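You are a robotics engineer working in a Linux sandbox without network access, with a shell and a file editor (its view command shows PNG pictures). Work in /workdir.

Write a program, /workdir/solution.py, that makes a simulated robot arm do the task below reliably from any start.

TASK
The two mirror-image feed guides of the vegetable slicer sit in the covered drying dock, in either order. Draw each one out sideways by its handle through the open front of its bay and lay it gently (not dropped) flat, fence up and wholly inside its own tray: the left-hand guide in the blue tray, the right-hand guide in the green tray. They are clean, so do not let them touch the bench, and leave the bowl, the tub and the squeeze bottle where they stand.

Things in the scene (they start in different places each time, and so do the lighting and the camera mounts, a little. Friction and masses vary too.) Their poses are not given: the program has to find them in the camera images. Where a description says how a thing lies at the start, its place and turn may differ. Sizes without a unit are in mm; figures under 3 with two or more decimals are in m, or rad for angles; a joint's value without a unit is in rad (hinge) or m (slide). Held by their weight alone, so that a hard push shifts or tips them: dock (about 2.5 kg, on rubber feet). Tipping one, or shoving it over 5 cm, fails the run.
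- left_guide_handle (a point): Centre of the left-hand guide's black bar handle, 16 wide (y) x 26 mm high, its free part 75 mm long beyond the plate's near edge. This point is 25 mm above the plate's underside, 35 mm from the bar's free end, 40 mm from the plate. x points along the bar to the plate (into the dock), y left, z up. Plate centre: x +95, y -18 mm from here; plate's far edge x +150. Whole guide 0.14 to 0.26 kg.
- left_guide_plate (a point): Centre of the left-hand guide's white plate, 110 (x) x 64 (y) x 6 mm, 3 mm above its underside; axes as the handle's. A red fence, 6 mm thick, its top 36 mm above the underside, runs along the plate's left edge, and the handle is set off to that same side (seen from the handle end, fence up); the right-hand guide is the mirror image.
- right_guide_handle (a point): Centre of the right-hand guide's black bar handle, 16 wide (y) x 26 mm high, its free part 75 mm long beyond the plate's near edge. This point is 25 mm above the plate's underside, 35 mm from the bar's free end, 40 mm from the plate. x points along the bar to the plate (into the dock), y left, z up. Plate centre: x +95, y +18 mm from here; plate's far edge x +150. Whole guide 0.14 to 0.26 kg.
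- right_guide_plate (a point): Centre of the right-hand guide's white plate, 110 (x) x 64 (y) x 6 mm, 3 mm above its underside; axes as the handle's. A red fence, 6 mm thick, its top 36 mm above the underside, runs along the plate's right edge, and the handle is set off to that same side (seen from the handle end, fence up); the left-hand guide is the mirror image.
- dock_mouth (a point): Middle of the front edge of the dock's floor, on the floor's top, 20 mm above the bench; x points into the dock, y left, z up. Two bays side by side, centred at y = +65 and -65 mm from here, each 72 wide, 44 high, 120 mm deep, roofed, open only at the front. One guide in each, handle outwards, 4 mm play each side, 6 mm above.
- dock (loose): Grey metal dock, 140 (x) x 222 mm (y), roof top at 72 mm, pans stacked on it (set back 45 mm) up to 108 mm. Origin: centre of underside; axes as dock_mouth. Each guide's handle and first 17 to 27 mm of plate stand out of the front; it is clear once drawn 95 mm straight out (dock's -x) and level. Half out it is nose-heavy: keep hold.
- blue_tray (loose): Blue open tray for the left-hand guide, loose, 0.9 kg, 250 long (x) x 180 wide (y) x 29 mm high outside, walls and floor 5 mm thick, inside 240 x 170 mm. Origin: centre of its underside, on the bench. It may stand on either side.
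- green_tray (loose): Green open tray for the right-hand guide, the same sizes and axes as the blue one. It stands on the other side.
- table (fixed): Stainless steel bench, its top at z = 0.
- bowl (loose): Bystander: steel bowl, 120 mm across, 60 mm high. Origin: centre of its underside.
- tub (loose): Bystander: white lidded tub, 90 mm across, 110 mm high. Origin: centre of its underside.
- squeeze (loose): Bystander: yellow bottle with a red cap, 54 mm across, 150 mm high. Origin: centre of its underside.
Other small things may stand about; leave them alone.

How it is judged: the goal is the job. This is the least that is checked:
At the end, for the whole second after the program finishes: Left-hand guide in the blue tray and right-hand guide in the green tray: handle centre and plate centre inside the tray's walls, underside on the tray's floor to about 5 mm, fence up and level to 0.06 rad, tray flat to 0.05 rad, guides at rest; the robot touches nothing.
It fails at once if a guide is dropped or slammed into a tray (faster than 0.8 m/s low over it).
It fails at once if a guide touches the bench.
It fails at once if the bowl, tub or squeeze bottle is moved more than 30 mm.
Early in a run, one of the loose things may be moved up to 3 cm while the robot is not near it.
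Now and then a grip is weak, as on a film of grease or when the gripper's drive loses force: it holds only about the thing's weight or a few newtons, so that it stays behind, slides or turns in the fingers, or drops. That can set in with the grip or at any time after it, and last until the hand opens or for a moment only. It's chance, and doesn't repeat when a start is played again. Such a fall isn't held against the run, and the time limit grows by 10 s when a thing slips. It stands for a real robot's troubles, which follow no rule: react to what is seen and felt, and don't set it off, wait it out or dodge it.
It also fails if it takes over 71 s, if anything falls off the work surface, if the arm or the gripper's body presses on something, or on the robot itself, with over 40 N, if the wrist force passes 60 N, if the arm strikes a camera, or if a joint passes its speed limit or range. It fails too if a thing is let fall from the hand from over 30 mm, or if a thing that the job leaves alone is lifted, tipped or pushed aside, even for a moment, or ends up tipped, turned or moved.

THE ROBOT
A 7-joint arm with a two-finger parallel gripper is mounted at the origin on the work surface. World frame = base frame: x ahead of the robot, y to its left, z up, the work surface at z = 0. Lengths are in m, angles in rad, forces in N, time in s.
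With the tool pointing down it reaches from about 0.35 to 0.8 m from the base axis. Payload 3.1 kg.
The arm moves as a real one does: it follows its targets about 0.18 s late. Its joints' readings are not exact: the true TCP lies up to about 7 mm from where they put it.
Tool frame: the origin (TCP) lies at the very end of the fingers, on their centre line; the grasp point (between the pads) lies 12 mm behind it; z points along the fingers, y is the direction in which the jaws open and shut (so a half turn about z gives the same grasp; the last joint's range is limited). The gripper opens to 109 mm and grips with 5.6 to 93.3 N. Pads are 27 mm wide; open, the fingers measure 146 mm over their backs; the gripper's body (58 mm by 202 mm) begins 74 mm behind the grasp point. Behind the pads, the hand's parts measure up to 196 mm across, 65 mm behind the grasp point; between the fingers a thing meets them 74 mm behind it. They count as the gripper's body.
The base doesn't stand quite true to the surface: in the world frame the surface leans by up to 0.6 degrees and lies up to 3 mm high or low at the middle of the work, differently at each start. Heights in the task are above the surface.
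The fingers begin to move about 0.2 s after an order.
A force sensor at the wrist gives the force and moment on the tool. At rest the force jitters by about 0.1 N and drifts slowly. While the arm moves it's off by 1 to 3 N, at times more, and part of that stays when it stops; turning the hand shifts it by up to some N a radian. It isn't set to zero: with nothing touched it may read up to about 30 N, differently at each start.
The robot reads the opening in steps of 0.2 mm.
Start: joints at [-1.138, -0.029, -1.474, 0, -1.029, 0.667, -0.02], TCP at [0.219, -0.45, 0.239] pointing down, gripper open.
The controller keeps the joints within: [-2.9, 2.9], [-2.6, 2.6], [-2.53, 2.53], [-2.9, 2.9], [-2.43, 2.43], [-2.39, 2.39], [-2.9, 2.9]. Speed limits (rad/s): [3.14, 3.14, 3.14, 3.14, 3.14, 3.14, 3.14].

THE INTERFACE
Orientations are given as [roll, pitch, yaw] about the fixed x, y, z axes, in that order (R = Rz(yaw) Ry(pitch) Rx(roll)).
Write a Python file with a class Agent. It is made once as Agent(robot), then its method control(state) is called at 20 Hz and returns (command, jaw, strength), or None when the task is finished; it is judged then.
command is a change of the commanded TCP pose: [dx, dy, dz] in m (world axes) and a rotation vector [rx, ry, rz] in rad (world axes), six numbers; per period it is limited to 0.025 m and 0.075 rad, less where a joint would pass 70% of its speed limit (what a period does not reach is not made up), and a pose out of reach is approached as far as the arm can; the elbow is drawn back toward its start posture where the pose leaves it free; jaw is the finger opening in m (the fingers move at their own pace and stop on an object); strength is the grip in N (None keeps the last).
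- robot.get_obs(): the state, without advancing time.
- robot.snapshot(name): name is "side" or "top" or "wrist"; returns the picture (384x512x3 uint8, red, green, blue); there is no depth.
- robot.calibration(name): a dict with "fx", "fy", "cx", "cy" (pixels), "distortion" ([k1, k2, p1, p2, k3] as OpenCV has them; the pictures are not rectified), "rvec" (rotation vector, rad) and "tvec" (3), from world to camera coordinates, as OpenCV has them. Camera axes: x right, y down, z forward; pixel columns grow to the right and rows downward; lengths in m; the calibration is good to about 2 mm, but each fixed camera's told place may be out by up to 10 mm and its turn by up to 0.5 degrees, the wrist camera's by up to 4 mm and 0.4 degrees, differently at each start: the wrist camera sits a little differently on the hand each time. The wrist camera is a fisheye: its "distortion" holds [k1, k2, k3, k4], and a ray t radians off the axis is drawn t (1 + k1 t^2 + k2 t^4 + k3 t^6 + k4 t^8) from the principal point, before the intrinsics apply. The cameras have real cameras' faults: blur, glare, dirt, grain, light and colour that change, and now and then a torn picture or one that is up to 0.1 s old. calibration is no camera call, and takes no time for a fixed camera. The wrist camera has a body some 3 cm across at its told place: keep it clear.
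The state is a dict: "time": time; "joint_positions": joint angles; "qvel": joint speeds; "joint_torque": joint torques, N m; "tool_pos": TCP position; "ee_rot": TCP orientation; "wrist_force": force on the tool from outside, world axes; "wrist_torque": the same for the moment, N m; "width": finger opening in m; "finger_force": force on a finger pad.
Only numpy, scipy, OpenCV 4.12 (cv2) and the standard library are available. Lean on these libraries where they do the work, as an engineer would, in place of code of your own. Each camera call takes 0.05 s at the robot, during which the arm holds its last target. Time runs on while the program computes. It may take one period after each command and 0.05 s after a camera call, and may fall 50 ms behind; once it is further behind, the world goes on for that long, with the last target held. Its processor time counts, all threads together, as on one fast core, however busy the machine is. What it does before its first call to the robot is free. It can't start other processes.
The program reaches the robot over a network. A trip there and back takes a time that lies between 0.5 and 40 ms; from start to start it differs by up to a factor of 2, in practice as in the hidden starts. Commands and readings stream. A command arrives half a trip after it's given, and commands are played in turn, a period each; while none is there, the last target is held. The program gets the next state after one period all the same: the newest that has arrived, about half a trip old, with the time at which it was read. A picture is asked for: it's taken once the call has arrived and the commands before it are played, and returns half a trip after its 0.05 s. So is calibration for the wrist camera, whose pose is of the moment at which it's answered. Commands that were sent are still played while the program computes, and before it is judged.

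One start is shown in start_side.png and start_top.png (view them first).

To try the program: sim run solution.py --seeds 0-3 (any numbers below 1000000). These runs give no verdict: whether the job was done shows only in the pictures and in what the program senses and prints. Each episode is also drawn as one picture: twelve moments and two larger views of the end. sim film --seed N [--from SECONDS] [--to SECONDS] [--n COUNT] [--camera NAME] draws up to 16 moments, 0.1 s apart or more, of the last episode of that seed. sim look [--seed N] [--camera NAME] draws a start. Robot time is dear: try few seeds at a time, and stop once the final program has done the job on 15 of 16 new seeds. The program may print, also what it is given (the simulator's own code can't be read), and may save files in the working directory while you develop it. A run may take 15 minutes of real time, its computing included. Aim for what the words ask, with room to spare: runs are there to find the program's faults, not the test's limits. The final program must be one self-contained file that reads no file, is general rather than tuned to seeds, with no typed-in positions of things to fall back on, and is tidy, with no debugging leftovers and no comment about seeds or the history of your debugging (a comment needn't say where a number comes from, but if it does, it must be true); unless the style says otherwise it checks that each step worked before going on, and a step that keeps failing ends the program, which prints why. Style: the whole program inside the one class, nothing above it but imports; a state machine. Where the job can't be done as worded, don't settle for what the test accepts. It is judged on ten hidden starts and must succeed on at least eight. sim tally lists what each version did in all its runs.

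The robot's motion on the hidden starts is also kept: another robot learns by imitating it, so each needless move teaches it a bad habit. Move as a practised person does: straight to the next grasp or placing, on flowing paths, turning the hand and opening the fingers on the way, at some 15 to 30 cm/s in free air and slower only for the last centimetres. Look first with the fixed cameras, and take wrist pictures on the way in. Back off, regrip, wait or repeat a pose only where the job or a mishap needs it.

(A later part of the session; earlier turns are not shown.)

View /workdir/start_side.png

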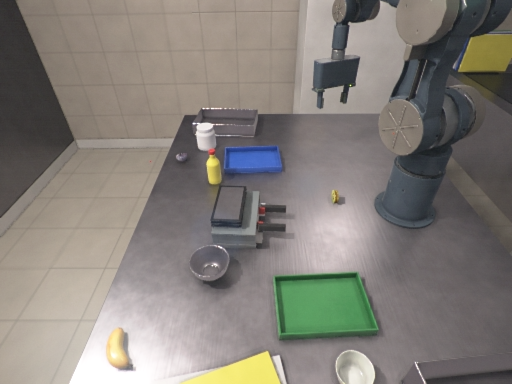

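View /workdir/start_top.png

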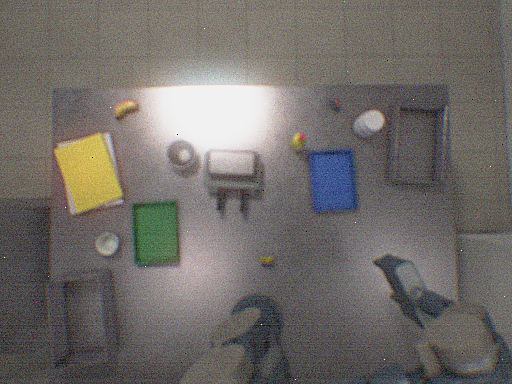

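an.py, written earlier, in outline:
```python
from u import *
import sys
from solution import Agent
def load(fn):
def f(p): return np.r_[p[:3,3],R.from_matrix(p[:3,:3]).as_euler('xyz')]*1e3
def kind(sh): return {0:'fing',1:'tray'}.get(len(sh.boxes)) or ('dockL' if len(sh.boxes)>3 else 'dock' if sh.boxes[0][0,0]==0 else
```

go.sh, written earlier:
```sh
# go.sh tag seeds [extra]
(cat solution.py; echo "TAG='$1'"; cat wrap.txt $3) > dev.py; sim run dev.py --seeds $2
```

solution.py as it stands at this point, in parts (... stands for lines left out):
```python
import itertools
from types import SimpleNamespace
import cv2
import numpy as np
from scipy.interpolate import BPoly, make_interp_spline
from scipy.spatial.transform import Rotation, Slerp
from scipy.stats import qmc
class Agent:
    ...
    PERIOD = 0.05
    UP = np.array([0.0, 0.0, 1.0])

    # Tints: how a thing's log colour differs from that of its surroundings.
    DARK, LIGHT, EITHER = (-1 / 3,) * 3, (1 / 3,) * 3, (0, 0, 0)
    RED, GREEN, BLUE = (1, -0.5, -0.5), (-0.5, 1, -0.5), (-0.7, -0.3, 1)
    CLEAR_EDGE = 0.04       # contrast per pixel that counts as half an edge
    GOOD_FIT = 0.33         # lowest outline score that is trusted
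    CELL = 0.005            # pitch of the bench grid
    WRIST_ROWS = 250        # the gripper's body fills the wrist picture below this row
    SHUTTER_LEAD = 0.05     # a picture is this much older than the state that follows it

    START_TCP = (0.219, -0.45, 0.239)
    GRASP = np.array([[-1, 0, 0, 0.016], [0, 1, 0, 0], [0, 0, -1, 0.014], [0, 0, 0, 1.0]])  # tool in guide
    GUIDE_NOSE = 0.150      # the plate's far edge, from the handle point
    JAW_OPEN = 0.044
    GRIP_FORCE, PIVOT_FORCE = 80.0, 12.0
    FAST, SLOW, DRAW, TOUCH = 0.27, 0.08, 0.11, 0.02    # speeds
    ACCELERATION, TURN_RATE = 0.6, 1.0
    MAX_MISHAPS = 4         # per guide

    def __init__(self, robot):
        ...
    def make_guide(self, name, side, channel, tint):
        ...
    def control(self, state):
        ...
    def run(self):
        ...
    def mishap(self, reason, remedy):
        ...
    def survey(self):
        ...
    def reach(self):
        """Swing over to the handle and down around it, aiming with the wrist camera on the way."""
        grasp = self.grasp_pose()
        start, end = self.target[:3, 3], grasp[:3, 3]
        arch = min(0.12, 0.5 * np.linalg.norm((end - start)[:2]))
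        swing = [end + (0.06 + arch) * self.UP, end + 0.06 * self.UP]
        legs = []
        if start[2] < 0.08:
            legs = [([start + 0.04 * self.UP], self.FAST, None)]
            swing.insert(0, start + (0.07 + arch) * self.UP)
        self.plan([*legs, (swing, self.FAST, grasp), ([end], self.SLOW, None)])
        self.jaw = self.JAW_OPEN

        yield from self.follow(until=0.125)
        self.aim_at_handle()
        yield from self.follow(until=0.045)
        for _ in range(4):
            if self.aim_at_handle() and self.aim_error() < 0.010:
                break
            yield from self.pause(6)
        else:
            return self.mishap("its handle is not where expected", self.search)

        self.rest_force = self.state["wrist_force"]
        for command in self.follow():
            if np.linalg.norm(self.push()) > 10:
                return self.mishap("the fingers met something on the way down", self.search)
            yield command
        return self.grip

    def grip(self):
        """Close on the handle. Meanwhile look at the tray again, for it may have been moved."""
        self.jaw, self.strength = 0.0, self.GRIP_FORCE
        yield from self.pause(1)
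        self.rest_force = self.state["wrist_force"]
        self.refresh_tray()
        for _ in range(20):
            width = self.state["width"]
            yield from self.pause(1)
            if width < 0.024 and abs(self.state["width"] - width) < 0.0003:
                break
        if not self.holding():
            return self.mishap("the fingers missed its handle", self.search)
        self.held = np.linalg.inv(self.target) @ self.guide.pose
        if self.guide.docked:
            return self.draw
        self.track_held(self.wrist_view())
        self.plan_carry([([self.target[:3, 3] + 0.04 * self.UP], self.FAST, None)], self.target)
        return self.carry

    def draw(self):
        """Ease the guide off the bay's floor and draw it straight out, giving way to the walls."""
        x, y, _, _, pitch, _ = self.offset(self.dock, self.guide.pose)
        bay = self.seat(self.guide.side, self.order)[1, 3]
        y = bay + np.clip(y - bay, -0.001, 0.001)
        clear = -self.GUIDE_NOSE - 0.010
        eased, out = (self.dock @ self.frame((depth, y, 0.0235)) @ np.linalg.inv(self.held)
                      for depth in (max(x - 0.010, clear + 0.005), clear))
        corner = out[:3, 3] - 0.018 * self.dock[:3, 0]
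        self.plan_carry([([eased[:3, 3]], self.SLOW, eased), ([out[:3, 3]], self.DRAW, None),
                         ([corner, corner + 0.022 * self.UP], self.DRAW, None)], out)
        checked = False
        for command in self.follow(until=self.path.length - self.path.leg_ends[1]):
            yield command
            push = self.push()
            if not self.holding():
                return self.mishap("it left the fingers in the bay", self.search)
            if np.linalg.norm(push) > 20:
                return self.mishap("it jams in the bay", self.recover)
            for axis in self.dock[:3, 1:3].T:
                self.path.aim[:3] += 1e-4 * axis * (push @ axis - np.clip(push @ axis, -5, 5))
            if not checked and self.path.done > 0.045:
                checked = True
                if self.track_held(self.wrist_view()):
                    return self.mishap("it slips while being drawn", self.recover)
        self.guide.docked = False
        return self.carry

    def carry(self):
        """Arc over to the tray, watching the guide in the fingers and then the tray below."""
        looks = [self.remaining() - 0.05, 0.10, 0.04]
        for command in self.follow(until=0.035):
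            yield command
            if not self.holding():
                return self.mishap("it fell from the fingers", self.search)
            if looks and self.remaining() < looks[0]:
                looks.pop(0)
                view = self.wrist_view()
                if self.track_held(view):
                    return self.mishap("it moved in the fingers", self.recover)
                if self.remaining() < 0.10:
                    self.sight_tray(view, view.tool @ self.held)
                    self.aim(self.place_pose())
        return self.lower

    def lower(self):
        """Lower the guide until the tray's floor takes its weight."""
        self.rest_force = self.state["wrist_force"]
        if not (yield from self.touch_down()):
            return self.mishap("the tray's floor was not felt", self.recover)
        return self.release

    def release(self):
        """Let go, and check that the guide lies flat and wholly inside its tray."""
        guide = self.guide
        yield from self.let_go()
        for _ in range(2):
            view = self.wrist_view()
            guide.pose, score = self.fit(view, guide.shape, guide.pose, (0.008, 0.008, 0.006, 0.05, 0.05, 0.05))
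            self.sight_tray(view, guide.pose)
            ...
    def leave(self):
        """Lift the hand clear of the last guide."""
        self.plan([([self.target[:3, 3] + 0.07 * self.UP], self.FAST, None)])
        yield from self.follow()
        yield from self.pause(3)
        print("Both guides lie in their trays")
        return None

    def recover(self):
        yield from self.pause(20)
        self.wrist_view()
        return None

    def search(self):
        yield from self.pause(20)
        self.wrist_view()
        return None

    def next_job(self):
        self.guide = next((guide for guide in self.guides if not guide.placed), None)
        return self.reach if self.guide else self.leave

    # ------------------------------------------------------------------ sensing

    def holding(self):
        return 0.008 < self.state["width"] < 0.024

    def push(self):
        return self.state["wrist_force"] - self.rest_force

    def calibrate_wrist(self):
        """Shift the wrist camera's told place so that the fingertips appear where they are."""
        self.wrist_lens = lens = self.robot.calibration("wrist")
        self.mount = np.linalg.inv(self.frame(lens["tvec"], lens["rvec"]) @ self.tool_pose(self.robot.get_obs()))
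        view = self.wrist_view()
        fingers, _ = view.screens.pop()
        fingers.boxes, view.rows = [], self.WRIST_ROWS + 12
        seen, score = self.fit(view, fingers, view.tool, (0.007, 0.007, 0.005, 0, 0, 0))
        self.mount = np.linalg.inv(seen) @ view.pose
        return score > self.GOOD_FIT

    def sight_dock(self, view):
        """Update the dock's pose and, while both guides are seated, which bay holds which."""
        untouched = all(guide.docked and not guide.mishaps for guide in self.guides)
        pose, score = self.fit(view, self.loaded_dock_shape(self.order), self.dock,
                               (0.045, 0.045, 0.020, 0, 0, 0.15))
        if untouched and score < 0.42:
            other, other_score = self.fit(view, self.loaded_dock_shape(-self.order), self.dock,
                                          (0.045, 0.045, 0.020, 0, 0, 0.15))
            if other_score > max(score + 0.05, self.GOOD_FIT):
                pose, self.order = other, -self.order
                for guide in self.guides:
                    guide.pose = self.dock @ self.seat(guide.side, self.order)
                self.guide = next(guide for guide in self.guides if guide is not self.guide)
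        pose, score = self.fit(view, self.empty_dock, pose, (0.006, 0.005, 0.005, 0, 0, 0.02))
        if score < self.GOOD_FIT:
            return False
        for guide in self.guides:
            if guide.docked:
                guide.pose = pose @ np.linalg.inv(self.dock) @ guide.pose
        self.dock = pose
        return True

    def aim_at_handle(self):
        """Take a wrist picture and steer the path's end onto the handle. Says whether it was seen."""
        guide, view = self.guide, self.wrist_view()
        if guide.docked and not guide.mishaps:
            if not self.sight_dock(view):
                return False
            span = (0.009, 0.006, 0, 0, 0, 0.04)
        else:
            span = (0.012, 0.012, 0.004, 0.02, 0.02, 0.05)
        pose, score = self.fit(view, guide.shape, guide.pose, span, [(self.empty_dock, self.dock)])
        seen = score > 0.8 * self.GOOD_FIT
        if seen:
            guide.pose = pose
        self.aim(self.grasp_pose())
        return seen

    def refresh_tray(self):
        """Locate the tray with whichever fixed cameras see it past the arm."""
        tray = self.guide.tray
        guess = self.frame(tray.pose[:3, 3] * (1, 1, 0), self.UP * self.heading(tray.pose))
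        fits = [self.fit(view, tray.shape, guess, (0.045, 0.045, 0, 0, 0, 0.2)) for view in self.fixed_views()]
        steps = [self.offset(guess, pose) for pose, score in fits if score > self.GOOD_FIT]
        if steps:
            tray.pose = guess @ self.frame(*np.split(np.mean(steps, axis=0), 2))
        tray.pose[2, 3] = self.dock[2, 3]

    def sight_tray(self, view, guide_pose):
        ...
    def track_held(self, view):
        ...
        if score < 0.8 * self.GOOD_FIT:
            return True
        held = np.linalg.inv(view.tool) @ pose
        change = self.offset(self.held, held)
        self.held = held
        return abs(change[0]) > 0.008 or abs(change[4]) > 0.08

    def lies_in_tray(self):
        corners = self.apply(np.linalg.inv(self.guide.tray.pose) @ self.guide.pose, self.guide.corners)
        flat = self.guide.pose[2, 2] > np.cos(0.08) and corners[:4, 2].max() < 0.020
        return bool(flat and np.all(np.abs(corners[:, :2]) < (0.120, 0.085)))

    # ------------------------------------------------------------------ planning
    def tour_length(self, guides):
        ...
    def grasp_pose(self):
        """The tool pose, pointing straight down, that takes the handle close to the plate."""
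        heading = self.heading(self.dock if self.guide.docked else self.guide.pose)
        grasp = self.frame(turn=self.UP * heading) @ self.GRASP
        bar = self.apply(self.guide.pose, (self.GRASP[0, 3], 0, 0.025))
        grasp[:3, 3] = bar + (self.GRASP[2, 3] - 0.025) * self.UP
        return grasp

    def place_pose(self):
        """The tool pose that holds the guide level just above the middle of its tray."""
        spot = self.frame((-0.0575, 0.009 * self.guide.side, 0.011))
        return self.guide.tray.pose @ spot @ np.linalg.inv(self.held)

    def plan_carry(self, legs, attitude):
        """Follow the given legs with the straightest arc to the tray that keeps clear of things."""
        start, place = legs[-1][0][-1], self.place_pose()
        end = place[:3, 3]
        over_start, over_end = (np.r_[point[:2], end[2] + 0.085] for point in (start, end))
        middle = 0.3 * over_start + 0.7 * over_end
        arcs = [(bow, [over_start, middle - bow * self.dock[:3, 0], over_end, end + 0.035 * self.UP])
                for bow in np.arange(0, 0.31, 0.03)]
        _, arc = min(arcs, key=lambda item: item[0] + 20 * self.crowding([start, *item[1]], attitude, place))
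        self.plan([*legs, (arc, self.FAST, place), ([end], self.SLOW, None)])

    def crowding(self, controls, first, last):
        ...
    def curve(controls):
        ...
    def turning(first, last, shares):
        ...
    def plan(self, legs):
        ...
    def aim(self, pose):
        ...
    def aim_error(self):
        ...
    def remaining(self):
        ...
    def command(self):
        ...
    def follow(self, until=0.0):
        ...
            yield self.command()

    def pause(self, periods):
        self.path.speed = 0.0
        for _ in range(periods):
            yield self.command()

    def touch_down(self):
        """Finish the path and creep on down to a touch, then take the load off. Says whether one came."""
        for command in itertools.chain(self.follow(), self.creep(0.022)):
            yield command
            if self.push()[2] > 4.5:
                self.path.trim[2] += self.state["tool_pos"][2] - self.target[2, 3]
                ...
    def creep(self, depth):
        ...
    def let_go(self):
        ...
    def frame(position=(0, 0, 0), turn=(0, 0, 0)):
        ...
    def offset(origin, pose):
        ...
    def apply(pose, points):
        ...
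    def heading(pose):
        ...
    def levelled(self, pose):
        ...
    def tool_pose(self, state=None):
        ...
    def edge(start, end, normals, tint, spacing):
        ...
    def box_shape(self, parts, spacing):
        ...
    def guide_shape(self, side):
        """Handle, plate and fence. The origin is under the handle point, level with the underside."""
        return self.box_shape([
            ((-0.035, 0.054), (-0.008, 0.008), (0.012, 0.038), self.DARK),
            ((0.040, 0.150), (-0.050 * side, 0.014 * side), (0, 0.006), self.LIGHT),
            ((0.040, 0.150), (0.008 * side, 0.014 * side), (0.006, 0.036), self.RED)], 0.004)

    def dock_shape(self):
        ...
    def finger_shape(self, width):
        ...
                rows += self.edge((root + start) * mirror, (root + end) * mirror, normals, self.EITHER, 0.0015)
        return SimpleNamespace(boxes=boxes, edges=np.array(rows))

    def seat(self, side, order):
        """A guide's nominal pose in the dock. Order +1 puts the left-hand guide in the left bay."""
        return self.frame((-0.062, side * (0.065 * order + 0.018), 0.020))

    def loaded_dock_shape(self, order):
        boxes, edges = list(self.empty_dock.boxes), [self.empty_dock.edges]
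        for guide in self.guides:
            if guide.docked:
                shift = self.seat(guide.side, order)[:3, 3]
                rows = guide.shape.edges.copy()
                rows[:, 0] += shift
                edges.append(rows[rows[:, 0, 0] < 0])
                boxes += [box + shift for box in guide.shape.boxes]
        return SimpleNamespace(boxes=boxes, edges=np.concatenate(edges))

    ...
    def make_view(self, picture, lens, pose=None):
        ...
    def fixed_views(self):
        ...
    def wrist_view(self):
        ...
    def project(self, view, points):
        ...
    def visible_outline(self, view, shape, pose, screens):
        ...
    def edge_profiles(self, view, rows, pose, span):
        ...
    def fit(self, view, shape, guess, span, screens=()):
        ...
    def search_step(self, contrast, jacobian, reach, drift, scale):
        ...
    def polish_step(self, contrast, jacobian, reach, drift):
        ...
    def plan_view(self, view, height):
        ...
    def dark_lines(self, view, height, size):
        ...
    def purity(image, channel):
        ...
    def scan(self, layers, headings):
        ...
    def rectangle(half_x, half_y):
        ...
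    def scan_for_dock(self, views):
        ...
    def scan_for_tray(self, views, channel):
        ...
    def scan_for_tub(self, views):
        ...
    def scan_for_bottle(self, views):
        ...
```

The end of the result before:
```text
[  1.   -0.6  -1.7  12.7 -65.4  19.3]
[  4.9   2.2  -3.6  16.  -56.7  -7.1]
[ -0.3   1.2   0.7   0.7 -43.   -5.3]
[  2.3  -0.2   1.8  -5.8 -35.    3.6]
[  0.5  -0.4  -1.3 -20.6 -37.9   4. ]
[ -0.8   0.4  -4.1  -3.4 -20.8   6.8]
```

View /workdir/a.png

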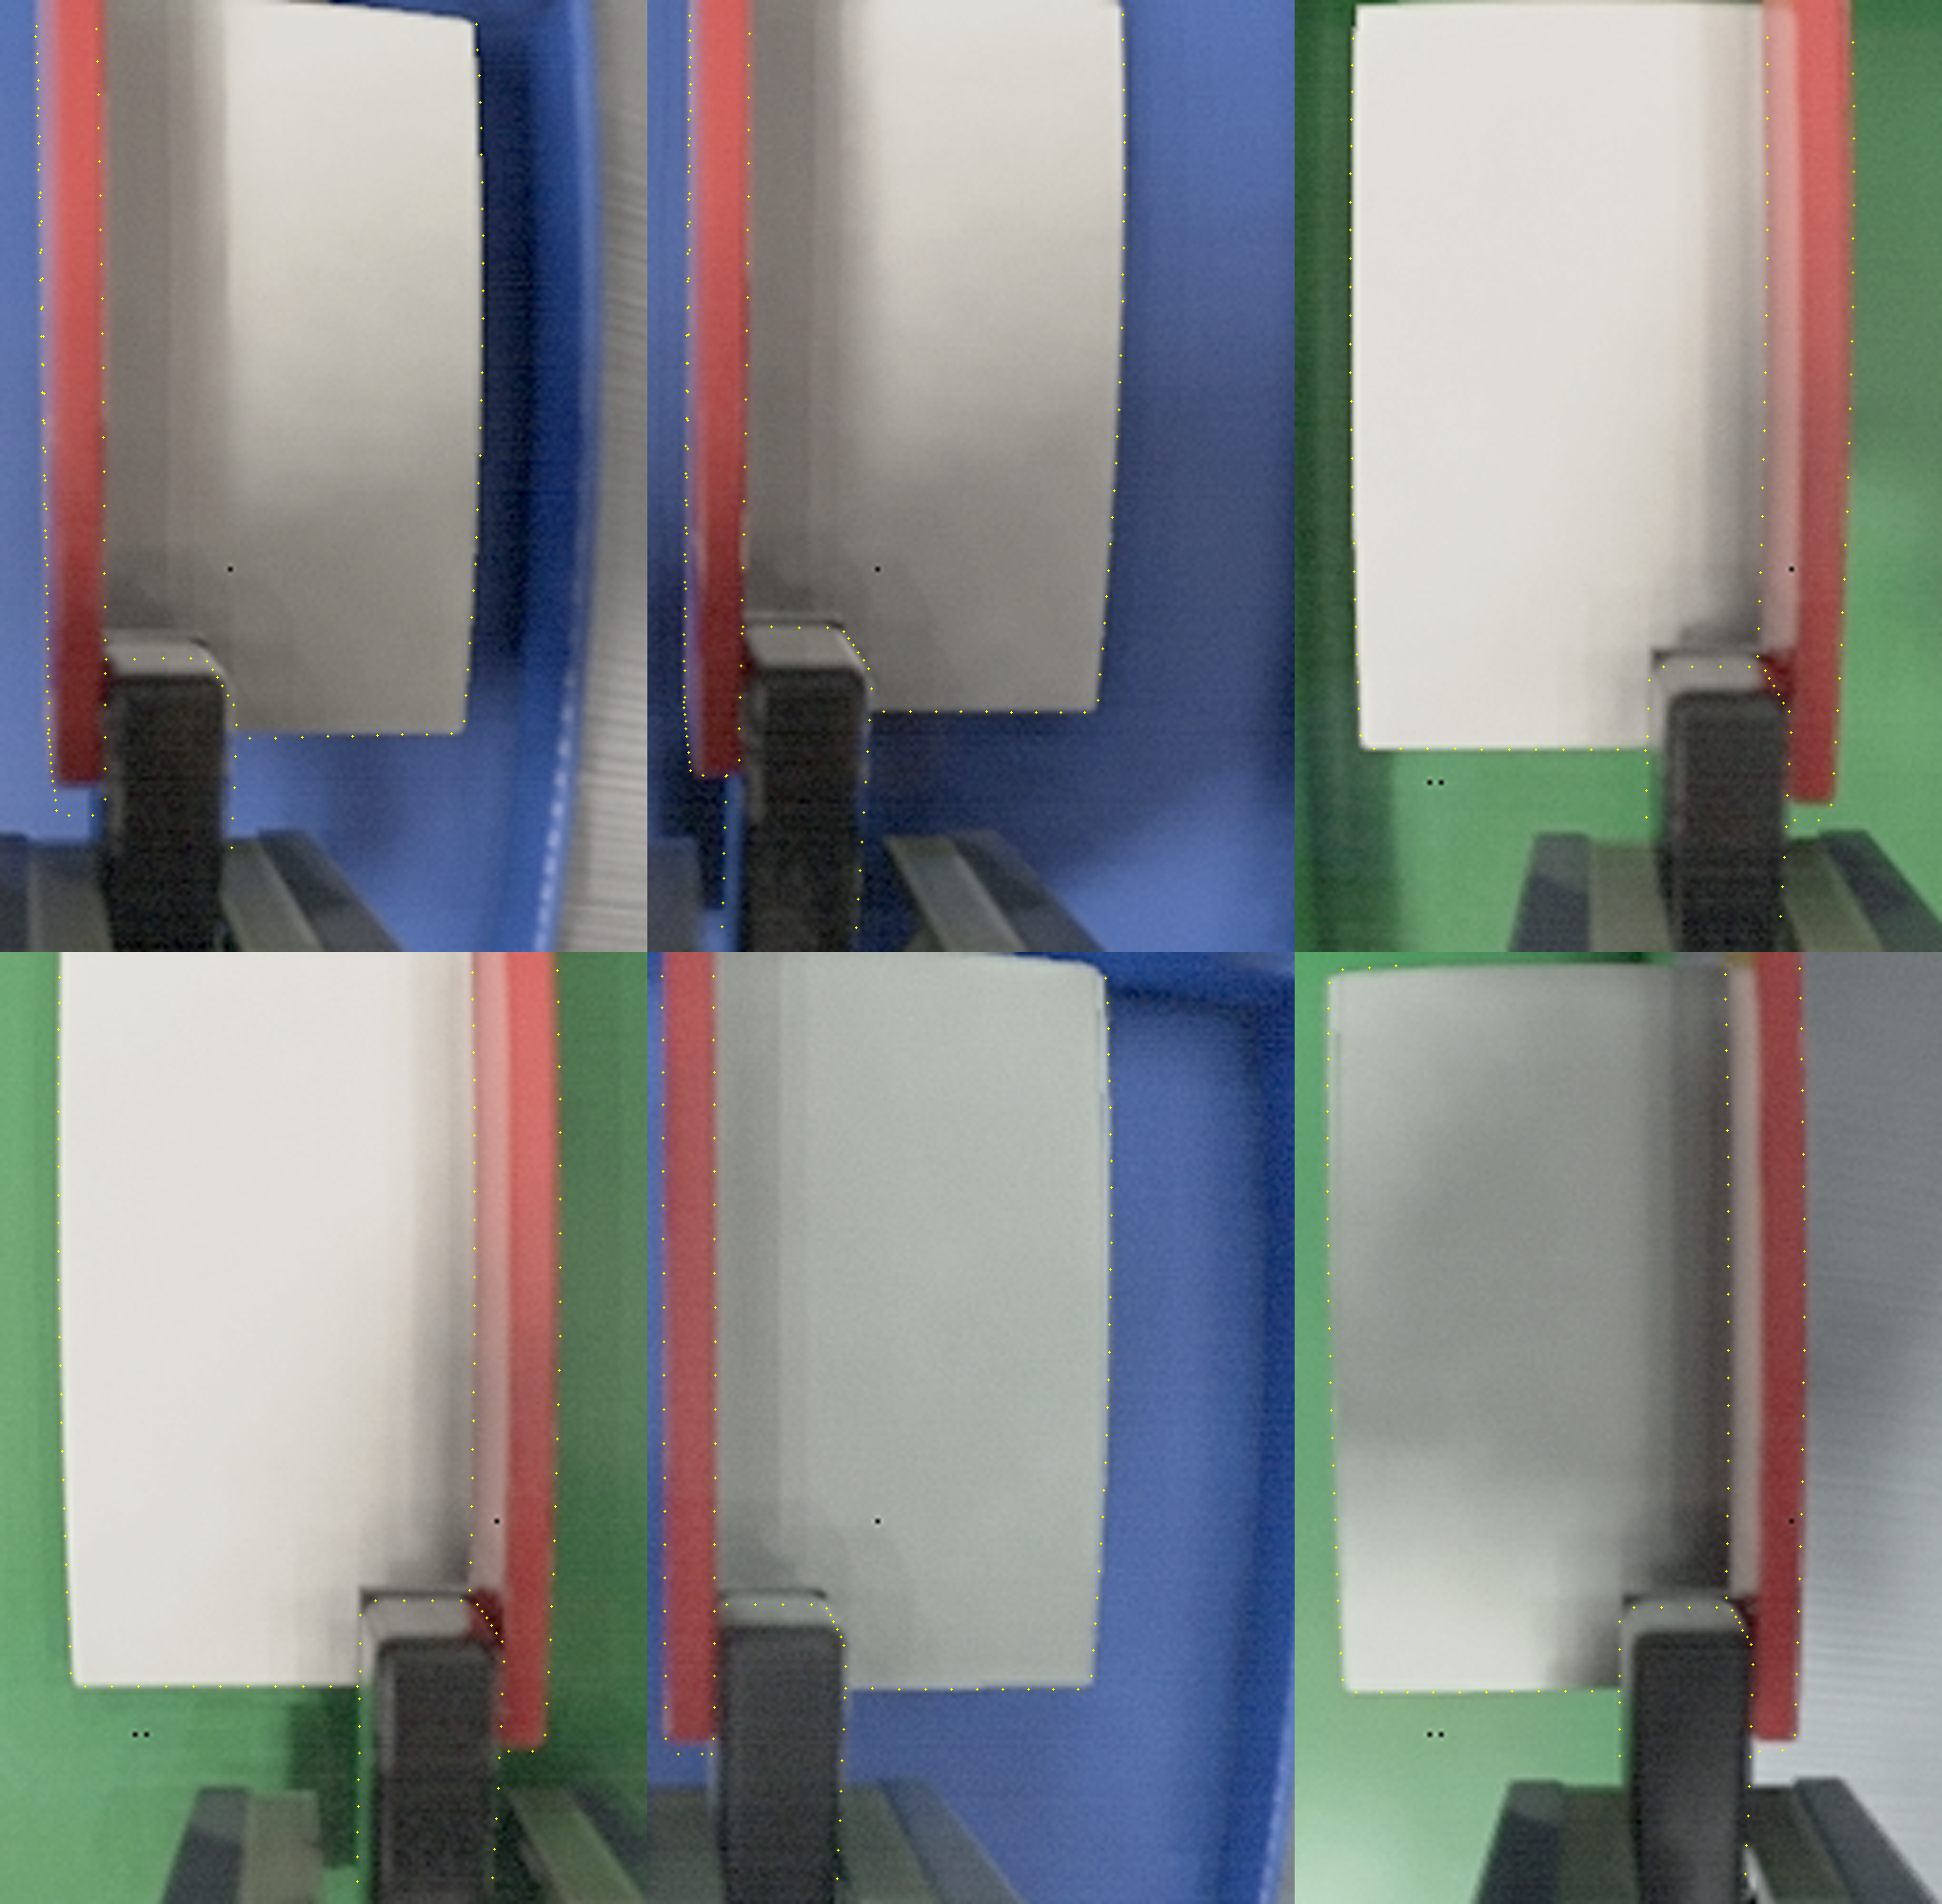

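```bash
cd /workdir; cat > t3.py <<'E'
from an import *
from scipy.optimize import minimize
S=[]
for fn in glob.glob('d/ra_*.pkl'):
  d=load(fn)
  for i,sh,g,span,scr,p,sc in d['fits']:
    if kind(sh)=='guide':
        v=d['views'][i]
        if v.sname in('draw','carry'): p=v.tool@np.linalg.inv(A.GRASP)
        elif v.sname=='release': p=A.levelled(p)
        S.append([v,-1 if sh.boxes[1][1,1]>.03 else 1,p,scr])
def shape(q,side):
    hw,he,f0,f1,fx,pw,h0=q*1e-3
    return A.box_shape([((h0,he),(-hw,hw),(.012,.038),A.DARK),((.04,.15),(-pw*side,.014*side),(0,.006),A.LIGHT),((fx,.19-fx),(f0*side,f1*side),(.006,.036),A.RED)],.003)
q=np.array([7.4,52,8,13.6,42,50,-35])
for s in S: s[2]=A.fit(s[0],shape(q,s[1]),s[2],(.005,.003,.004,0,0,.02),s[3])[0]
span=np.array([.005,.003,.004,1e-6,1e-6,.02])
def sc(q):
    sh={s:shape(q,s) for s in(1,-1)};t=0
    for v,side,p,scr in S:
        r=A.visible_outline(v,sh[side],p,scr);c,J,re=A.edge_profiles(v,r,p,span*0);t+=A.polish_step(c,J*span,re,np.zeros(6))[1]
    return t/len(S)
for it in range(2):
  for k in range(7):
    ds=np.arange(-4,5)*(.25 if k in(0,2,3,5) else .5);r=[sc(q+np.eye(7)[k]*x) for x in ds];q[k]+=ds[np.argmax(r)];print(k,q[k],np.array(r)*100)
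for v,side,p,scr in S:
  if v.sname!='reach':
    o,s=A.fit(v,shape(q,side),p,(.012,.002,.006,.01,.1,.015),scr);print(v.sname,A.offset(p,o)*1e3,round(s,2))
E
OMP_NUM_THREADS=1 python3 t3.py; python3 an.py d/ra_1938.pkl f | grep -E "reach dock |tray"
```

```text
0 7.15 [52.6 54.7 56.  56.4 55.5 53.8 52.  50.1 48.8]
1 51.0 [56.1 56.5 56.6 56.5 56.4 56.2 55.7 55.3 54.8]
2 7.75 [54.2 55.3 56.1 56.7 56.6 56.2 55.4 54.5 53.6]
3 13.1 [55.2 56.5 57.2 57.1 56.7 55.9 55.9 55.4 53.9]
4 41.0 [57.  57.3 57.6 57.5 57.2 56.8 56.6 56.3 56.1]
5 50.25 [56.3 56.9 57.2 57.4 57.6 57.6 57.5 57.4 57.1]
6 -35.0 [57.2 57.4 57.4 57.5 57.6 57.5 57.5 57.5 57.4]
0 7.15 [51.9 53.9 56.1 57.4 57.6 56.7 55.2 53.7 52.6]
1 51.0 [55.9 56.5 57.  57.5 57.6 57.4 57.3 57.1 56.6]
2 7.5 [56.7 56.4 57.3 57.7 57.6 57.1 56.3 55.3 54.4]
3 13.1 [53.1 54.7 56.2 57.3 57.7 57.4 56.7 55.9 55.8]
4 41.0 [56.4 56.7 57.1 57.4 57.7 57.6 57.4 57.  56.8]
5 50.25 [56.7 57.1 57.4 57.6 57.7 57.6 57.6 57.3 56.9]
6 -35.0 [57.3 57.4 57.5 57.6 57.7 57.6 57.6 57.5 57.5]
draw [ 0.2  0.1  1.9 -0.2  6.9  5.3] 0.53
carry [ 0.5  0.1  1.  -0.3 -4.1  4. ] 0.51
carry [  0.3   0.3  -0.8  -0.3 -29.    2.9] 0.57
carry [  0.2   0.4   0.7   5.2 -12.7   2.7] 0.65
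release [ 0.1  0.3  0.7  1.8 -5.4  2.6] 0.68
draw [-0.3 -0.2 -0.4 -0.2 -5.6 -2.8] 0.51
carry [ 0.1 -0.3 -0.2  1.1 -1.2 -0.9] 0.53
carry [  0.2  -0.4  -2.   -0.2 -30.5   0.1] 0.55
carry [ 0.2 -0.3 -0.3  0.3 -9.7 -1. ] 0.55
release [ -0.1  -0.1  -0.7  -0.1 -14.5  -3.3] 0.58
draw [-0.2 -0.1  0.3 -2.6 11.1  4.2] 0.56
carry [-0.1 -0.5 -0.9 -3.4 -6.4  5.5] 0.55
carry [ 0.7  0.2 -0.1 -1.  -8.8  3.6] 0.47
carry [  0.2   0.2   0.3   2.9 -16.    6.9] 0.62
release [-0.1 -0.  -0.2 -1.9 -0.8  2.8] 0.67
draw [ 0.7 -0.4 -0.   0.1  6.8 -2.3] 0.39
carry [  1.   -0.1   0.6  -0.1 -38.4   4.3] 0.43
carry [  0.3  -0.2  -0.5   1.3 -22.1  -1.9] 0.54
carry [  0.1  -0.2  -1.    1.2 -24.7  -2.5] 0.67
release [ 0.2 -0.5  0.4  0.1 -3.4  0.7] 0.67
3 2.73 reach dock [629.6  28.7  -3.1   0.    0.   -2.4] d [ 3.9 -0.1  0.6  0.   0.  -8.4] 0.40
4 3.34 reach dock [628.3  25.   -0.6   0.   -0.   -5. ] d [ 0.   0.  -0.1 -0.  -0.  -0.2] 0.53
5 3.99 grip tray [ 365.5 -280.2   -0.     0.     0.  -146.9] d [ -4.9 -31.3  -0.    0.    0.    3.1] 0.70
6 3.99 grip tray [ 361.8 -269.6   -0.     0.    -0.  -138.1] d [-10.1 -21.3  -0.    0.   -0.   11.9] 0.62
9 6.85 carry tray [ 361.9 -289.2   -0.4    0.    -0.  -139.2] d [  0.3 -14.4   0.2  -0.   -0.    3.3] 0.77
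10 7.22 carry tray [ 356.2 -287.    -0.3    0.     0.  -147.7] d [-6.   1.4  0.1 -0.   0.  -8.5] 0.65
11 8.33 release tray [ 356.4 -285.2    1.9    0.     0.  -138.8] d [-0.   1.8  2.2 -0.   0.   8.9] 0.74
12 10.44 reach dock [624.7  27.  -15.4   0.   -0.   -5.8] d [ 0.5 -0.8 -1.9  0.  -0.  -1.7] 0.34
13 11.06 reach dock [628.5  24.    4.4  -0.    0.   -4.9] d [-0.2 -1.   1.9 -0.  -0.   6.1] 0.53
14 11.43 reach dock [628.8  23.9   5.7  -0.   -0.   -4.3] d [-1.6 -1.1  5.5 -0.   0.  -2.2] 0.52
15 12.12 grip tray [498.9 393.1  -0.    0.   -0.  106.5] d [  3.6  -2.5  -0.    0.   -0.  -43.5] 0.55
16 12.12 grip tray [493.2 409.3  -0.   -0.   -0.  104.9] d [  0.4  14.4  -0.   -0.   -0.  -45.1] 0.55
19 15.14 carry tray [492.5 390.9   5.6   0.   -0.  120.1] d [-4.6 -9.8 -0.2 -0.  -0.  14.4] 0.67
20 15.51 carry tray [492.4 392.    0.2   0.   -0.  116.6] d [-0.   1.1 -5.3 -0.   0.  -3.5] 0.64
21 16.77 release tray [492.4 392.2   1.5   0.   -0.  108.2] d [ 0.   0.1  1.2 -0.   0.  -8.4] 0.71
```

```bash
cd /workdir; cat > ed.py <<'E'
import re
class S:
    def __init__(s): s.t=open('solution.py').read()
    def rep(s,a,b):
        assert s.t.count(a)==1,(s.t.count(a),a); s.t=s.t.replace(a,b)
    def meth(s,name,new):
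        i=s.t.index('    def %s('%name); m=re.compile(r'\n\n    (def |@|# ---)').search(s.t,i)
        s.t=s.t[:i]+new.strip('\n')+(s.t[m.start():] if m else '\n')
    def save(s): open('solution.py','w').write(s.t)
E
python3 - <<'E'
from ed import S
s=S()
s.rep("((-0.035, 0.054), (-0.008, 0.008)","((-0.035, 0.051), (-0.0072, 0.0072)")
s.rep("((0.040, 0.150), (0.008 * side, 0.014 * side)","((0.041, 0.149), (0.0076 * side, 0.0134 * side)")
s.rep("((0.040, 0.150), (-0.050 * side, 0.014 * side), (0, 0.006)","((0.040, 0.150), (-0.0503 * side, 0.014 * side), (0, 0.006)")
s.meth('sight_dock','''
    def sight_dock(self, view):
        """Update the dock's pose, and with it those of the guides in it. Says whether it was seen."""
        guess = self.frame(self.dock[:3, 3] * (1, 1, 0), self.UP * self.heading(self.dock))
        pose, _ = self.fit(view, self.loaded_dock_shape(), guess, (0.045, 0.045, 0.015, 0, 0, 0.15))
        pose, score = self.fit(view, self.empty_dock, pose, (0.006, 0.003, 0.001, 0, 0, 0.02))
        if score < self.GOOD_FIT:
            return False
        for guide in self.guides:
            if guide.docked:
                guide.pose = pose @ np.linalg.inv(self.dock) @ guide.pose
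        self.dock = pose
        return True
''')
s.rep("def loaded_dock_shape(self, order)","def loaded_dock_shape(self)")
s.rep("shift = self.seat(guide.side, order)","shift = self.seat(guide.side, self.order)")
s.rep("GOOD_FIT = 0.33 ","GOOD_FIT = 0.30 ")
s.rep("seen = score > 0.8 * self.GOOD_FIT","seen = score > self.GOOD_FIT")
s.rep("for pose, score in fits if score > self.GOOD_FIT]","for pose, score in fits if score > self.GOOD_FIT + 0.05]")
s.meth('track_held','''
    def best_guide_fit(self, view, guesses, span):
        """The best of several fits of the guide. A fit only counts if its fence lies on red."""
        results = []
        for guess in guesses:
            screens = [(self.empty_dock, self.dock)]
            pose, score = self.fit(view, self.guide.shape, guess, span, screens)
            rows = self.visible_outline(view, self.guide.shape, pose, screens)
            fence = rows[np.all(rows[:, 4] == self.RED, axis=1), 0]
            red = 0
            if len(fence):
                fence[:, 1:] = 0.0105 * self.guide.side, 0.035
                columns, lines = np.rint(self.project(view, self.apply(pose, fence))).astype(int).T
                colours = view.image[lines.clip(0, view.rows - 1), columns.clip(0, view.image.shape[1] - 1)]
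                red = np.mean(self.purity(colours, 0) > 0.08)
            results.append((pose, score * min(1, 1.5 * red)))
        return max(results, key=lambda result: result[1])

    def still_seated(self, view):
        """Whether the guide sits in the fingers as it did."""
        expected = view.tool @ self.held
        pose, score = self.best_guide_fit(view, [expected], self.HELD_SPAN)
        change = self.offset(expected, pose)
        return score > 0.8 * self.GOOD_FIT and abs(change[0]) < 0.006 and abs(change[4]) < 0.07

    def relocate_held(self):
        """Find the guide after it has slid or swung about the pads. Says whether it was seen."""
        view = self.wrist_view()
        pads = self.frame(self.PADS)
        square = np.linalg.inv(self.GRASP @ pads)
        guesses = [view.tool @ pads @ self.frame(turn=(0, swing, 0)) @ square @ self.frame((slide, 0, 0))
                   for swing in np.arange(-0.15, 1.1, 0.15) for slide in (0, 0.03)]
        pose, _ = self.best_guide_fit(view, guesses, (0.022, 0.003, 0.012, 0.01, 0.1, 0.015))
        pose, score = self.best_guide_fit(view, [pose], self.HELD_SPAN)
        if score > self.GOOD_FIT:
            self.held = np.linalg.inv(view.tool) @ pose
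        return score > self.GOOD_FIT

    def scan_for_guide(self, views):
        """Rough pose of the guide near where it last was, from its red fence and dark handle."""
        near = np.linalg.norm((self.grid - self.guide.pose[:3, 3])[..., :2], axis=2) < 0.3
        for other in self.guides:
            if other.placed:
                fence = self.apply(np.linalg.inv(other.pose), self.grid)[..., :2] - (0.095, 0.011 * other.side)
                near &= np.any(np.abs(fence) > (0.075, 0.035), axis=2)
        red = sum(cv2.dilate(self.purity(self.plan_view(view, 0.03), 0), np.ones((2, 2))) for view in views)
        dark = sum(self.dark_lines(view, 0.03, 13) for view in views)
        layers = [(red * near, self.rectangle(0.055, 0.002) + (0.095, 0.011 * self.guide.side), 1),
                  (dark * near, self.rectangle(0.035, 0.002), 0.5)]
        pose, _ = self.scan(layers, self.heading(self.guide.pose) + np.linspace(-1.5, 1.5, 41))
        return self.frame(self.dock[2, 3] * self.UP) @ pose
''')
s.rep("    GUIDE_NOSE =","    PADS = np.array([0, 0, -0.012])                     # grasp point in the tool frame\n    HELD_SPAN = (0.012, 0.002, 0.006, 0.01, 0.1, 0.015)\n    GUIDE_NOSE =")
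s.rep("""        self.held = np.linalg.inv(self.target) @ self.guide.pose
        if self.guide.docked:
            return self.draw
        self.track_held(self.wrist_view())
        self.plan_carry([([self.target[:3, 3] + 0.04 * self.UP], self.FAST, None)], self.target)
        return self.carry
""","""        bar = self.frame((self.GRASP[0, 3], 0, 0.025))
        pitch = -np.arcsin(self.guide.pose[2, 0])
        self.held = np.linalg.inv(self.GRASP) @ bar @ self.frame(turn=(0, pitch, 0)) @ np.linalg.inv(bar)
        return self.draw if self.guide.docked else self.lift
""")
s.rep("""self.path.done > 0.045:
                checked = True
                if self.track_held(self.wrist_view()):""","""self.path.done > self.path.leg_ends[1] - 0.035:
                checked = True
                if not self.still_seated(self.wrist_view()):""")
s.rep("x, y, _, _, pitch, _ = self.offset(self.dock, self.guide.pose)","x, y = self.offset(self.dock, self.guide.pose)[:2]")
s.meth('carry','''
    def lift(self):
        """Set off for the tray with a guide that was taken up outside the dock."""
        lowest = self.apply(self.target @ self.held, self.guide.corners)[:, 2].min()
        rise = max(0.005, self.dock[2, 3] + 0.045 - lowest)
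        self.plan_carry([([self.target[:3, 3] + rise * self.UP], self.DRAW, None)], self.target)
        yield from self.follow(until=self.path.length - rise)
        return self.carry

    def carry(self):
        """Arc over to the tray, watching the guide in the fingers and then the tray below."""
        looks = [left for left in (0.28, 0.11, 0.045) if left < self.remaining()]
        for command in self.follow(until=0.035):
            yield command
            if not self.holding():
                return self.mishap("it fell from the fingers", self.search)
            if np.linalg.norm(self.push()) > 14:
                return self.mishap("it caught on something", self.recover)
            if looks and self.remaining() < looks[0]:
                looks.pop(0)
                view = self.wrist_view()
                if not (self.still_seated(view) or self.still_seated(self.wrist_view())):
                    return self.mishap("it moved in the fingers", self.recover)
                if len(looks) < 2:
                    self.sight_tray(view, view.tool @ self.held)
                    self.aim(self.landing(self.tray_spot())[0])
        return self.lower
''')
s.meth('lower','''
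    def lower(self):
        """Lower the guide until the tray's floor takes its weight."""
        touched = yield from self.lay_down(self.tray_spot())
        if not self.holding():
            return self.mishap("it fell from the fingers", self.search)
        if not touched:
            return self.mishap("the tray's floor was not felt", self.recover)
        return self.release
''')
s.meth('recover','''
    def recover(self):
        """The guide is still in the fingers, but not as it was. Go on if the grip holds, else regrip."""
        yield from self.brake()
        seen = self.relocate_held()
        if not self.holding():
            return self.search
        if self.nose_in_bay(self.target @ self.held):
            return self.slide_back
        self.guide.docked = False
        if seen:
            self.plan([([self.target[:3, 3] + 0.018 * self.UP], self.SLOW, None)])
            yield from self.follow()
            yield from self.pause(5)
            if self.holding() and self.still_seated(self.wrist_view()):
                return self.lift
            self.relocate_held()
        return self.set_down if self.holding() else self.search

    def slide_back(self):
        """Push the guide back until its bay carries it, so that it can be gripped anew."""
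        self.guide.docked = True
        depth = self.offset(self.dock, self.target @ self.held)[0]
        travel = max(0.001, self.seat(self.guide.side, self.order)[0, 3] - depth)
        self.plan([([self.target[:3, 3] + travel * self.dock[:3, 0]], self.DRAW, None)])
        self.rest_force = self.state["wrist_force"]
        for command in itertools.chain(self.follow(), self.pause(2)):
            yield command
            if self.push() @ self.dock[:3, 0] < -8:
                yield from self.back_off()
                break
        return self.search

    def set_down(self):
        """The grip cannot hold the guide up: ease it down where it is rather than let it fall."""
        pose = self.target @ self.held
        nose = self.apply(pose, (self.GUIDE_NOSE, 0, 0))
        spot = self.frame((*nose[:2], self.dock[2, 3]), self.UP * self.heading(pose))
        spot = spot @ self.frame((-self.GUIDE_NOSE, 0, 0))
        self.plan([([self.landing(spot)[0][:3, 3]], self.SLOW, None)])
        yield from self.lay_down(spot)
        return self.search
''')
s.meth('search','''
    def search(self):
        """Open the hand, rise over the guide and find how it lies now."""
        guide = self.guide
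        if self.held is not None:
            guide.pose, self.held = self.tool_pose() @ self.held, None
        yield from self.brake()
        yield from self.let_go()
        for attempt in range(3):
            if attempt:
                guide.pose = self.scan_for_guide(self.fixed_views())
            above = self.levelled(guide.pose) @ self.GRASP
            above[2, 3] = 0.15
            self.plan([([np.r_[self.target[:2, 3], 0.14], above[:3, 3]], self.FAST, above)])
            yield from self.follow()
            yield from self.pause(5)
            view = self.wrist_view()
            rough = self.scan_for_guide([view])
            guesses = [rough @ self.frame((0, 0, lift), (roll, pitch, 0)) for lift, roll, pitch in self.LIES]
            if guide.docked:
                seat = self.dock @ self.seat(guide.side, self.order)
                guesses += [seat @ self.frame((-drawn, 0, 0)) for drawn in (0, 0.025, 0.05)]
            pose, _ = self.best_guide_fit(view, guesses, (0.018, 0.012, 0.010, 0.15, 0.12, 0.12))
            pose, score = self.best_guide_fit(view, [pose], (0.005, 0.005, 0.008, 0.1, 0.1, 0.03))
            if score > self.GOOD_FIT + 0.05:
                guide.pose, guide.docked = pose, self.nose_in_bay(pose)
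                self.sight_tray(view, pose)
                guide.placed = self.lies_in_tray()
                return self.next_job() if guide.placed else self.reach
        print(f"Stopping, {guide.name} guide: it is nowhere to be seen lying fence up")
        return None
''')
s.rep("    GUIDE_NOSE =","""    # How a loose guide may lie, flat or propped on an edge: height, roll, pitch.
    LIES = ((0.003, 0, 0), (0.022, 0, 0.15), (0.002, 0, -0.2), (0.015, 0.35, 0), (0.015, -0.35, 0))
    GUIDE_NOSE =""")
s.rep("    def lies_in_tray(self):","""    def nose_in_bay(self, pose):
        x, y, z = self.apply(np.linalg.inv(self.dock) @ pose, (self.GUIDE_NOSE, 0, 0))
        return bool(0 < x < 0.13 and abs(y) < 0.1 and 0.01 < z < 0.05)

    def lies_in_tray(self):""")
s.meth('place_pose','''
    def tray_spot(self):
        """Where the guide is to lie: on the tray's floor, with guide and hand both near the middle."""
        return self.guide.tray.pose @ self.frame((-0.0575, 0.009 * self.guide.side, 0.005))

    def landing(self, spot):
        """Two upright tool poses: with the guide's lowest corner about to touch, and with it flat."""
        flat = spot @ self.GRASP
        flat[:3, 3] = self.apply(spot @ np.linalg.inv(self.held), self.PADS) + self.PADS
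        corners = self.apply(flat @ self.held, self.guide.corners)
        lowest = corners[:, 2].argmin()
        shift = self.apply(spot, self.guide.corners[lowest] * (1, 1, 0)) - corners[lowest]
        return self.frame(shift + 0.005 * self.UP) @ flat, flat
''')
s.rep("legs[-1][0][-1], self.place_pose()","legs[-1][0][-1], self.landing(self.tray_spot())[0]")
s.meth('touch_down','''
    def brake(self):
        """Come to rest along the path."""
        path = self.path
        while path.speed > 0:
            path.speed = max(0.0, path.speed - 3 * self.ACCELERATION * self.PERIOD)
            path.done = min(path.done + path.speed * self.PERIOD, path.length)
            yield self.command()
        for command in self.pause(8):
            yield command
            if np.linalg.norm(self.state["tool_pos"] - self.target[:3, 3]) < 0.002:
                break

    def back_off(self):
        """Take the target, which runs ahead of the arm, back to where the arm was stopped."""
        self.plan([([self.state["tool_pos"]], self.FAST, None)])
        while self.remaining() > 0:
            self.path.done = min(self.path.done + 0.02, self.path.length)
            yield self.command()

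    def lay_down(self, spot):
        """Finish the path and go on down until the guide is felt to rest. Says whether it was."""
        self.rest_force = self.state["wrist_force"]
        tilted = abs((self.target @ self.held)[2, 0]) > 0.06
        moves = [self.follow(), self.swing_flat(spot) if tilted else (), self.creep(0.025)]
        for command in itertools.chain(*moves):
            yield command
            if not self.holding():
                break
            if self.push()[2] > (7 if tilted else 4):
                yield from self.back_off()
                return True
        return False

    def swing_flat(self, spot):
        """Stand a tilted guide on its low end and let it turn in a light grip until it lies flat."""
        start, end = self.target[:3, 3], self.landing(spot)[1][:3, 3] + 0.005 * self.UP
        self.strength = self.PIVOT_FORCE
        self.plan([([np.r_[end[:2], 0.5 * (start[2] + end[2])], end], 0.05, None)])
        yield from self.follow()
''')
s.rep("""                return self.mishap("the fingers met""","""                yield from self.back_off()
                return self.mishap("the fingers met""")
s.rep("""        for command in self.follow():
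            if np.linalg.norm(self.push()) > 10:""","""        for command in self.follow():
            yield command
            if np.linalg.norm(self.push()) > 10:""")
s.rep("""way down", self.search)
            yield command
""","""way down", self.search)
""")
s.rep("""                return self.mishap("it jams""","""                yield from self.back_off()
                return self.mishap("it jams""")
s.save()
E
bash go.sh b 2-9
```

```text
seed 2: ran (18.72 s, 0.23 s of it while the program computed)
  peaks (forces smoothed over 0.04 s; joint_speed as a share of its limit): {'wrist_N': 22.09, 'joint_speed': 0.32}
  printed:
    Both guides lie in their trays
    d/rb_477.pkl survey@0.0 reach@0.4 grip@3.9 draw@4.4 carry@5.4 lower@7.7 release@8.6 reach@9.0 grip@11.8 draw@12.3 carry@13.4 lower@15.1 release@16.1 leave@16.6
seed 3: ran (18.52 s, 0.47 s of it while the program computed)
  peaks (forces smoothed over 0.04 s; joint_speed as a share of its limit): {'wrist_N': 23.15, 'joint_speed': 0.36}
  printed:
    Both guides lie in their trays
    d/rb_5876.pkl survey@0.0 reach@0.5 grip@4.1 draw@4.6 carry@5.7 lower@7.1 release@8.1 reach@8.4 grip@11.3 draw@11.8 carry@12.8 lower@15.0 release@16.0 leave@16.4
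seed 4: ran (19.42 s, 0.41 s of it while the program computed)
  peaks (forces smoothed over 0.04 s; joint_speed as a share of its limit): {'wrist_N': 20.75, 'joint_speed': 0.33}
  printed:
    Both guides lie in their trays
    d/rb_14508.pkl survey@0.0 reach@0.6 grip@4.0 draw@4.5 carry@5.6 lower@7.9 release@9.0 reach@9.3 grip@12.5 draw@12.9 carry@14.0 lower@16.0 release@16.9 leave@17.3
seed 5: ran (18.51 s, 0.35 s of it while the program computed)
  peaks (forces smoothed over 0.04 s; joint_speed as a share of its limit): {'wrist_N': 18.99, 'joint_speed': 0.33}
  printed:
    Both guides lie in their trays
    d/rb_2976.pkl survey@0.0 reach@0.5 grip@3.8 draw@4.2 carry@5.2 lower@7.6 release@8.3 reach@8.6 grip@11.3 draw@11.8 carry@12.8 lower@14.9 release@16.0 leave@16.4
seed 6: ran (19.15 s, 0.28 s of it while the program computed)
  peaks (forces smoothed over 0.04 s; joint_speed as a share of its limit): {'wrist_N': 19.59, 'joint_speed': 0.38}
  printed:
    Both guides lie in their trays
    d/rb_6659.pkl survey@0.0 reach@0.5 grip@4.4 draw@4.9 carry@6.0 lower@7.4 release@8.3 reach@8.7 grip@11.9 draw@12.3 carry@13.4 lower@15.7 release@16.6 leave@17.0
seed 7: ran (19.16 s, 0.35 s of it while the program computed)
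  peaks (forces smoothed over 0.04 s; joint_speed as a share of its limit): {'wrist_N': 16.83, 'joint_speed': 0.26}
  printed:
    Both guides lie in their trays
    d/rb_3482.pkl survey@0.0 reach@0.5 grip@4.1 draw@4.6 carry@5.7 lower@7.8 release@8.8 reach@9.1 grip@11.6 draw@12.1 carry@13.1 lower@15.6 release@16.6 leave@17.0
seed 8: ran (19.83 s, 0.28 s of it while the program computed)
  peaks (forces smoothed over 0.04 s; joint_speed as a share of its limit): {'wrist_N': 14.93, 'joint_speed': 0.35}
  printed:
    Both guides lie in their trays
    d/rb_200.pkl survey@0.0 reach@0.5 grip@4.4 draw@4.9 carry@6.0 lower@7.8 release@8.7 reach@9.1 grip@12.6 draw@13.0 carry@14.0 lower@16.3 release@17.3 leave@17.7
seed 9: ran (19.32 s, 0.29 s of it while the program computed)
  peaks (forces smoothed over 0.04 s; joint_speed as a share of its limit): {'wrist_N': 13.77, 'joint_speed': 0.31}
  printed:
    Both guides lie in their trays
    d/rb_6553.pkl survey@0.0 reach@0.5 grip@4.4 draw@4.9 carry@5.9 lower@7.6 release@8.4 reach@8.8 grip@12.1 draw@12.5 carry@13.6 lower@15.8 release@16.8 leave@17.2
seed 2 drawn, picture: /workdir/pics/film_23_2.png
seed 3 drawn, picture: /workdir/pics/film_23_3.png
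seed 4 drawn, picture: /workdir/pics/film_23_4.png
seed 5 drawn, picture: /workdir/pics/film_23_5.png
seed 6 drawn, picture: /workdir/pics/film_23_6.png
seed 7 drawn, picture: /workdir/pics/film_23_7.png
seed 8 drawn, picture: /workdir/pics/film_23_8.png
seed 9 drawn, picture: /workdir/pics/film_23_9.png
8 run
```

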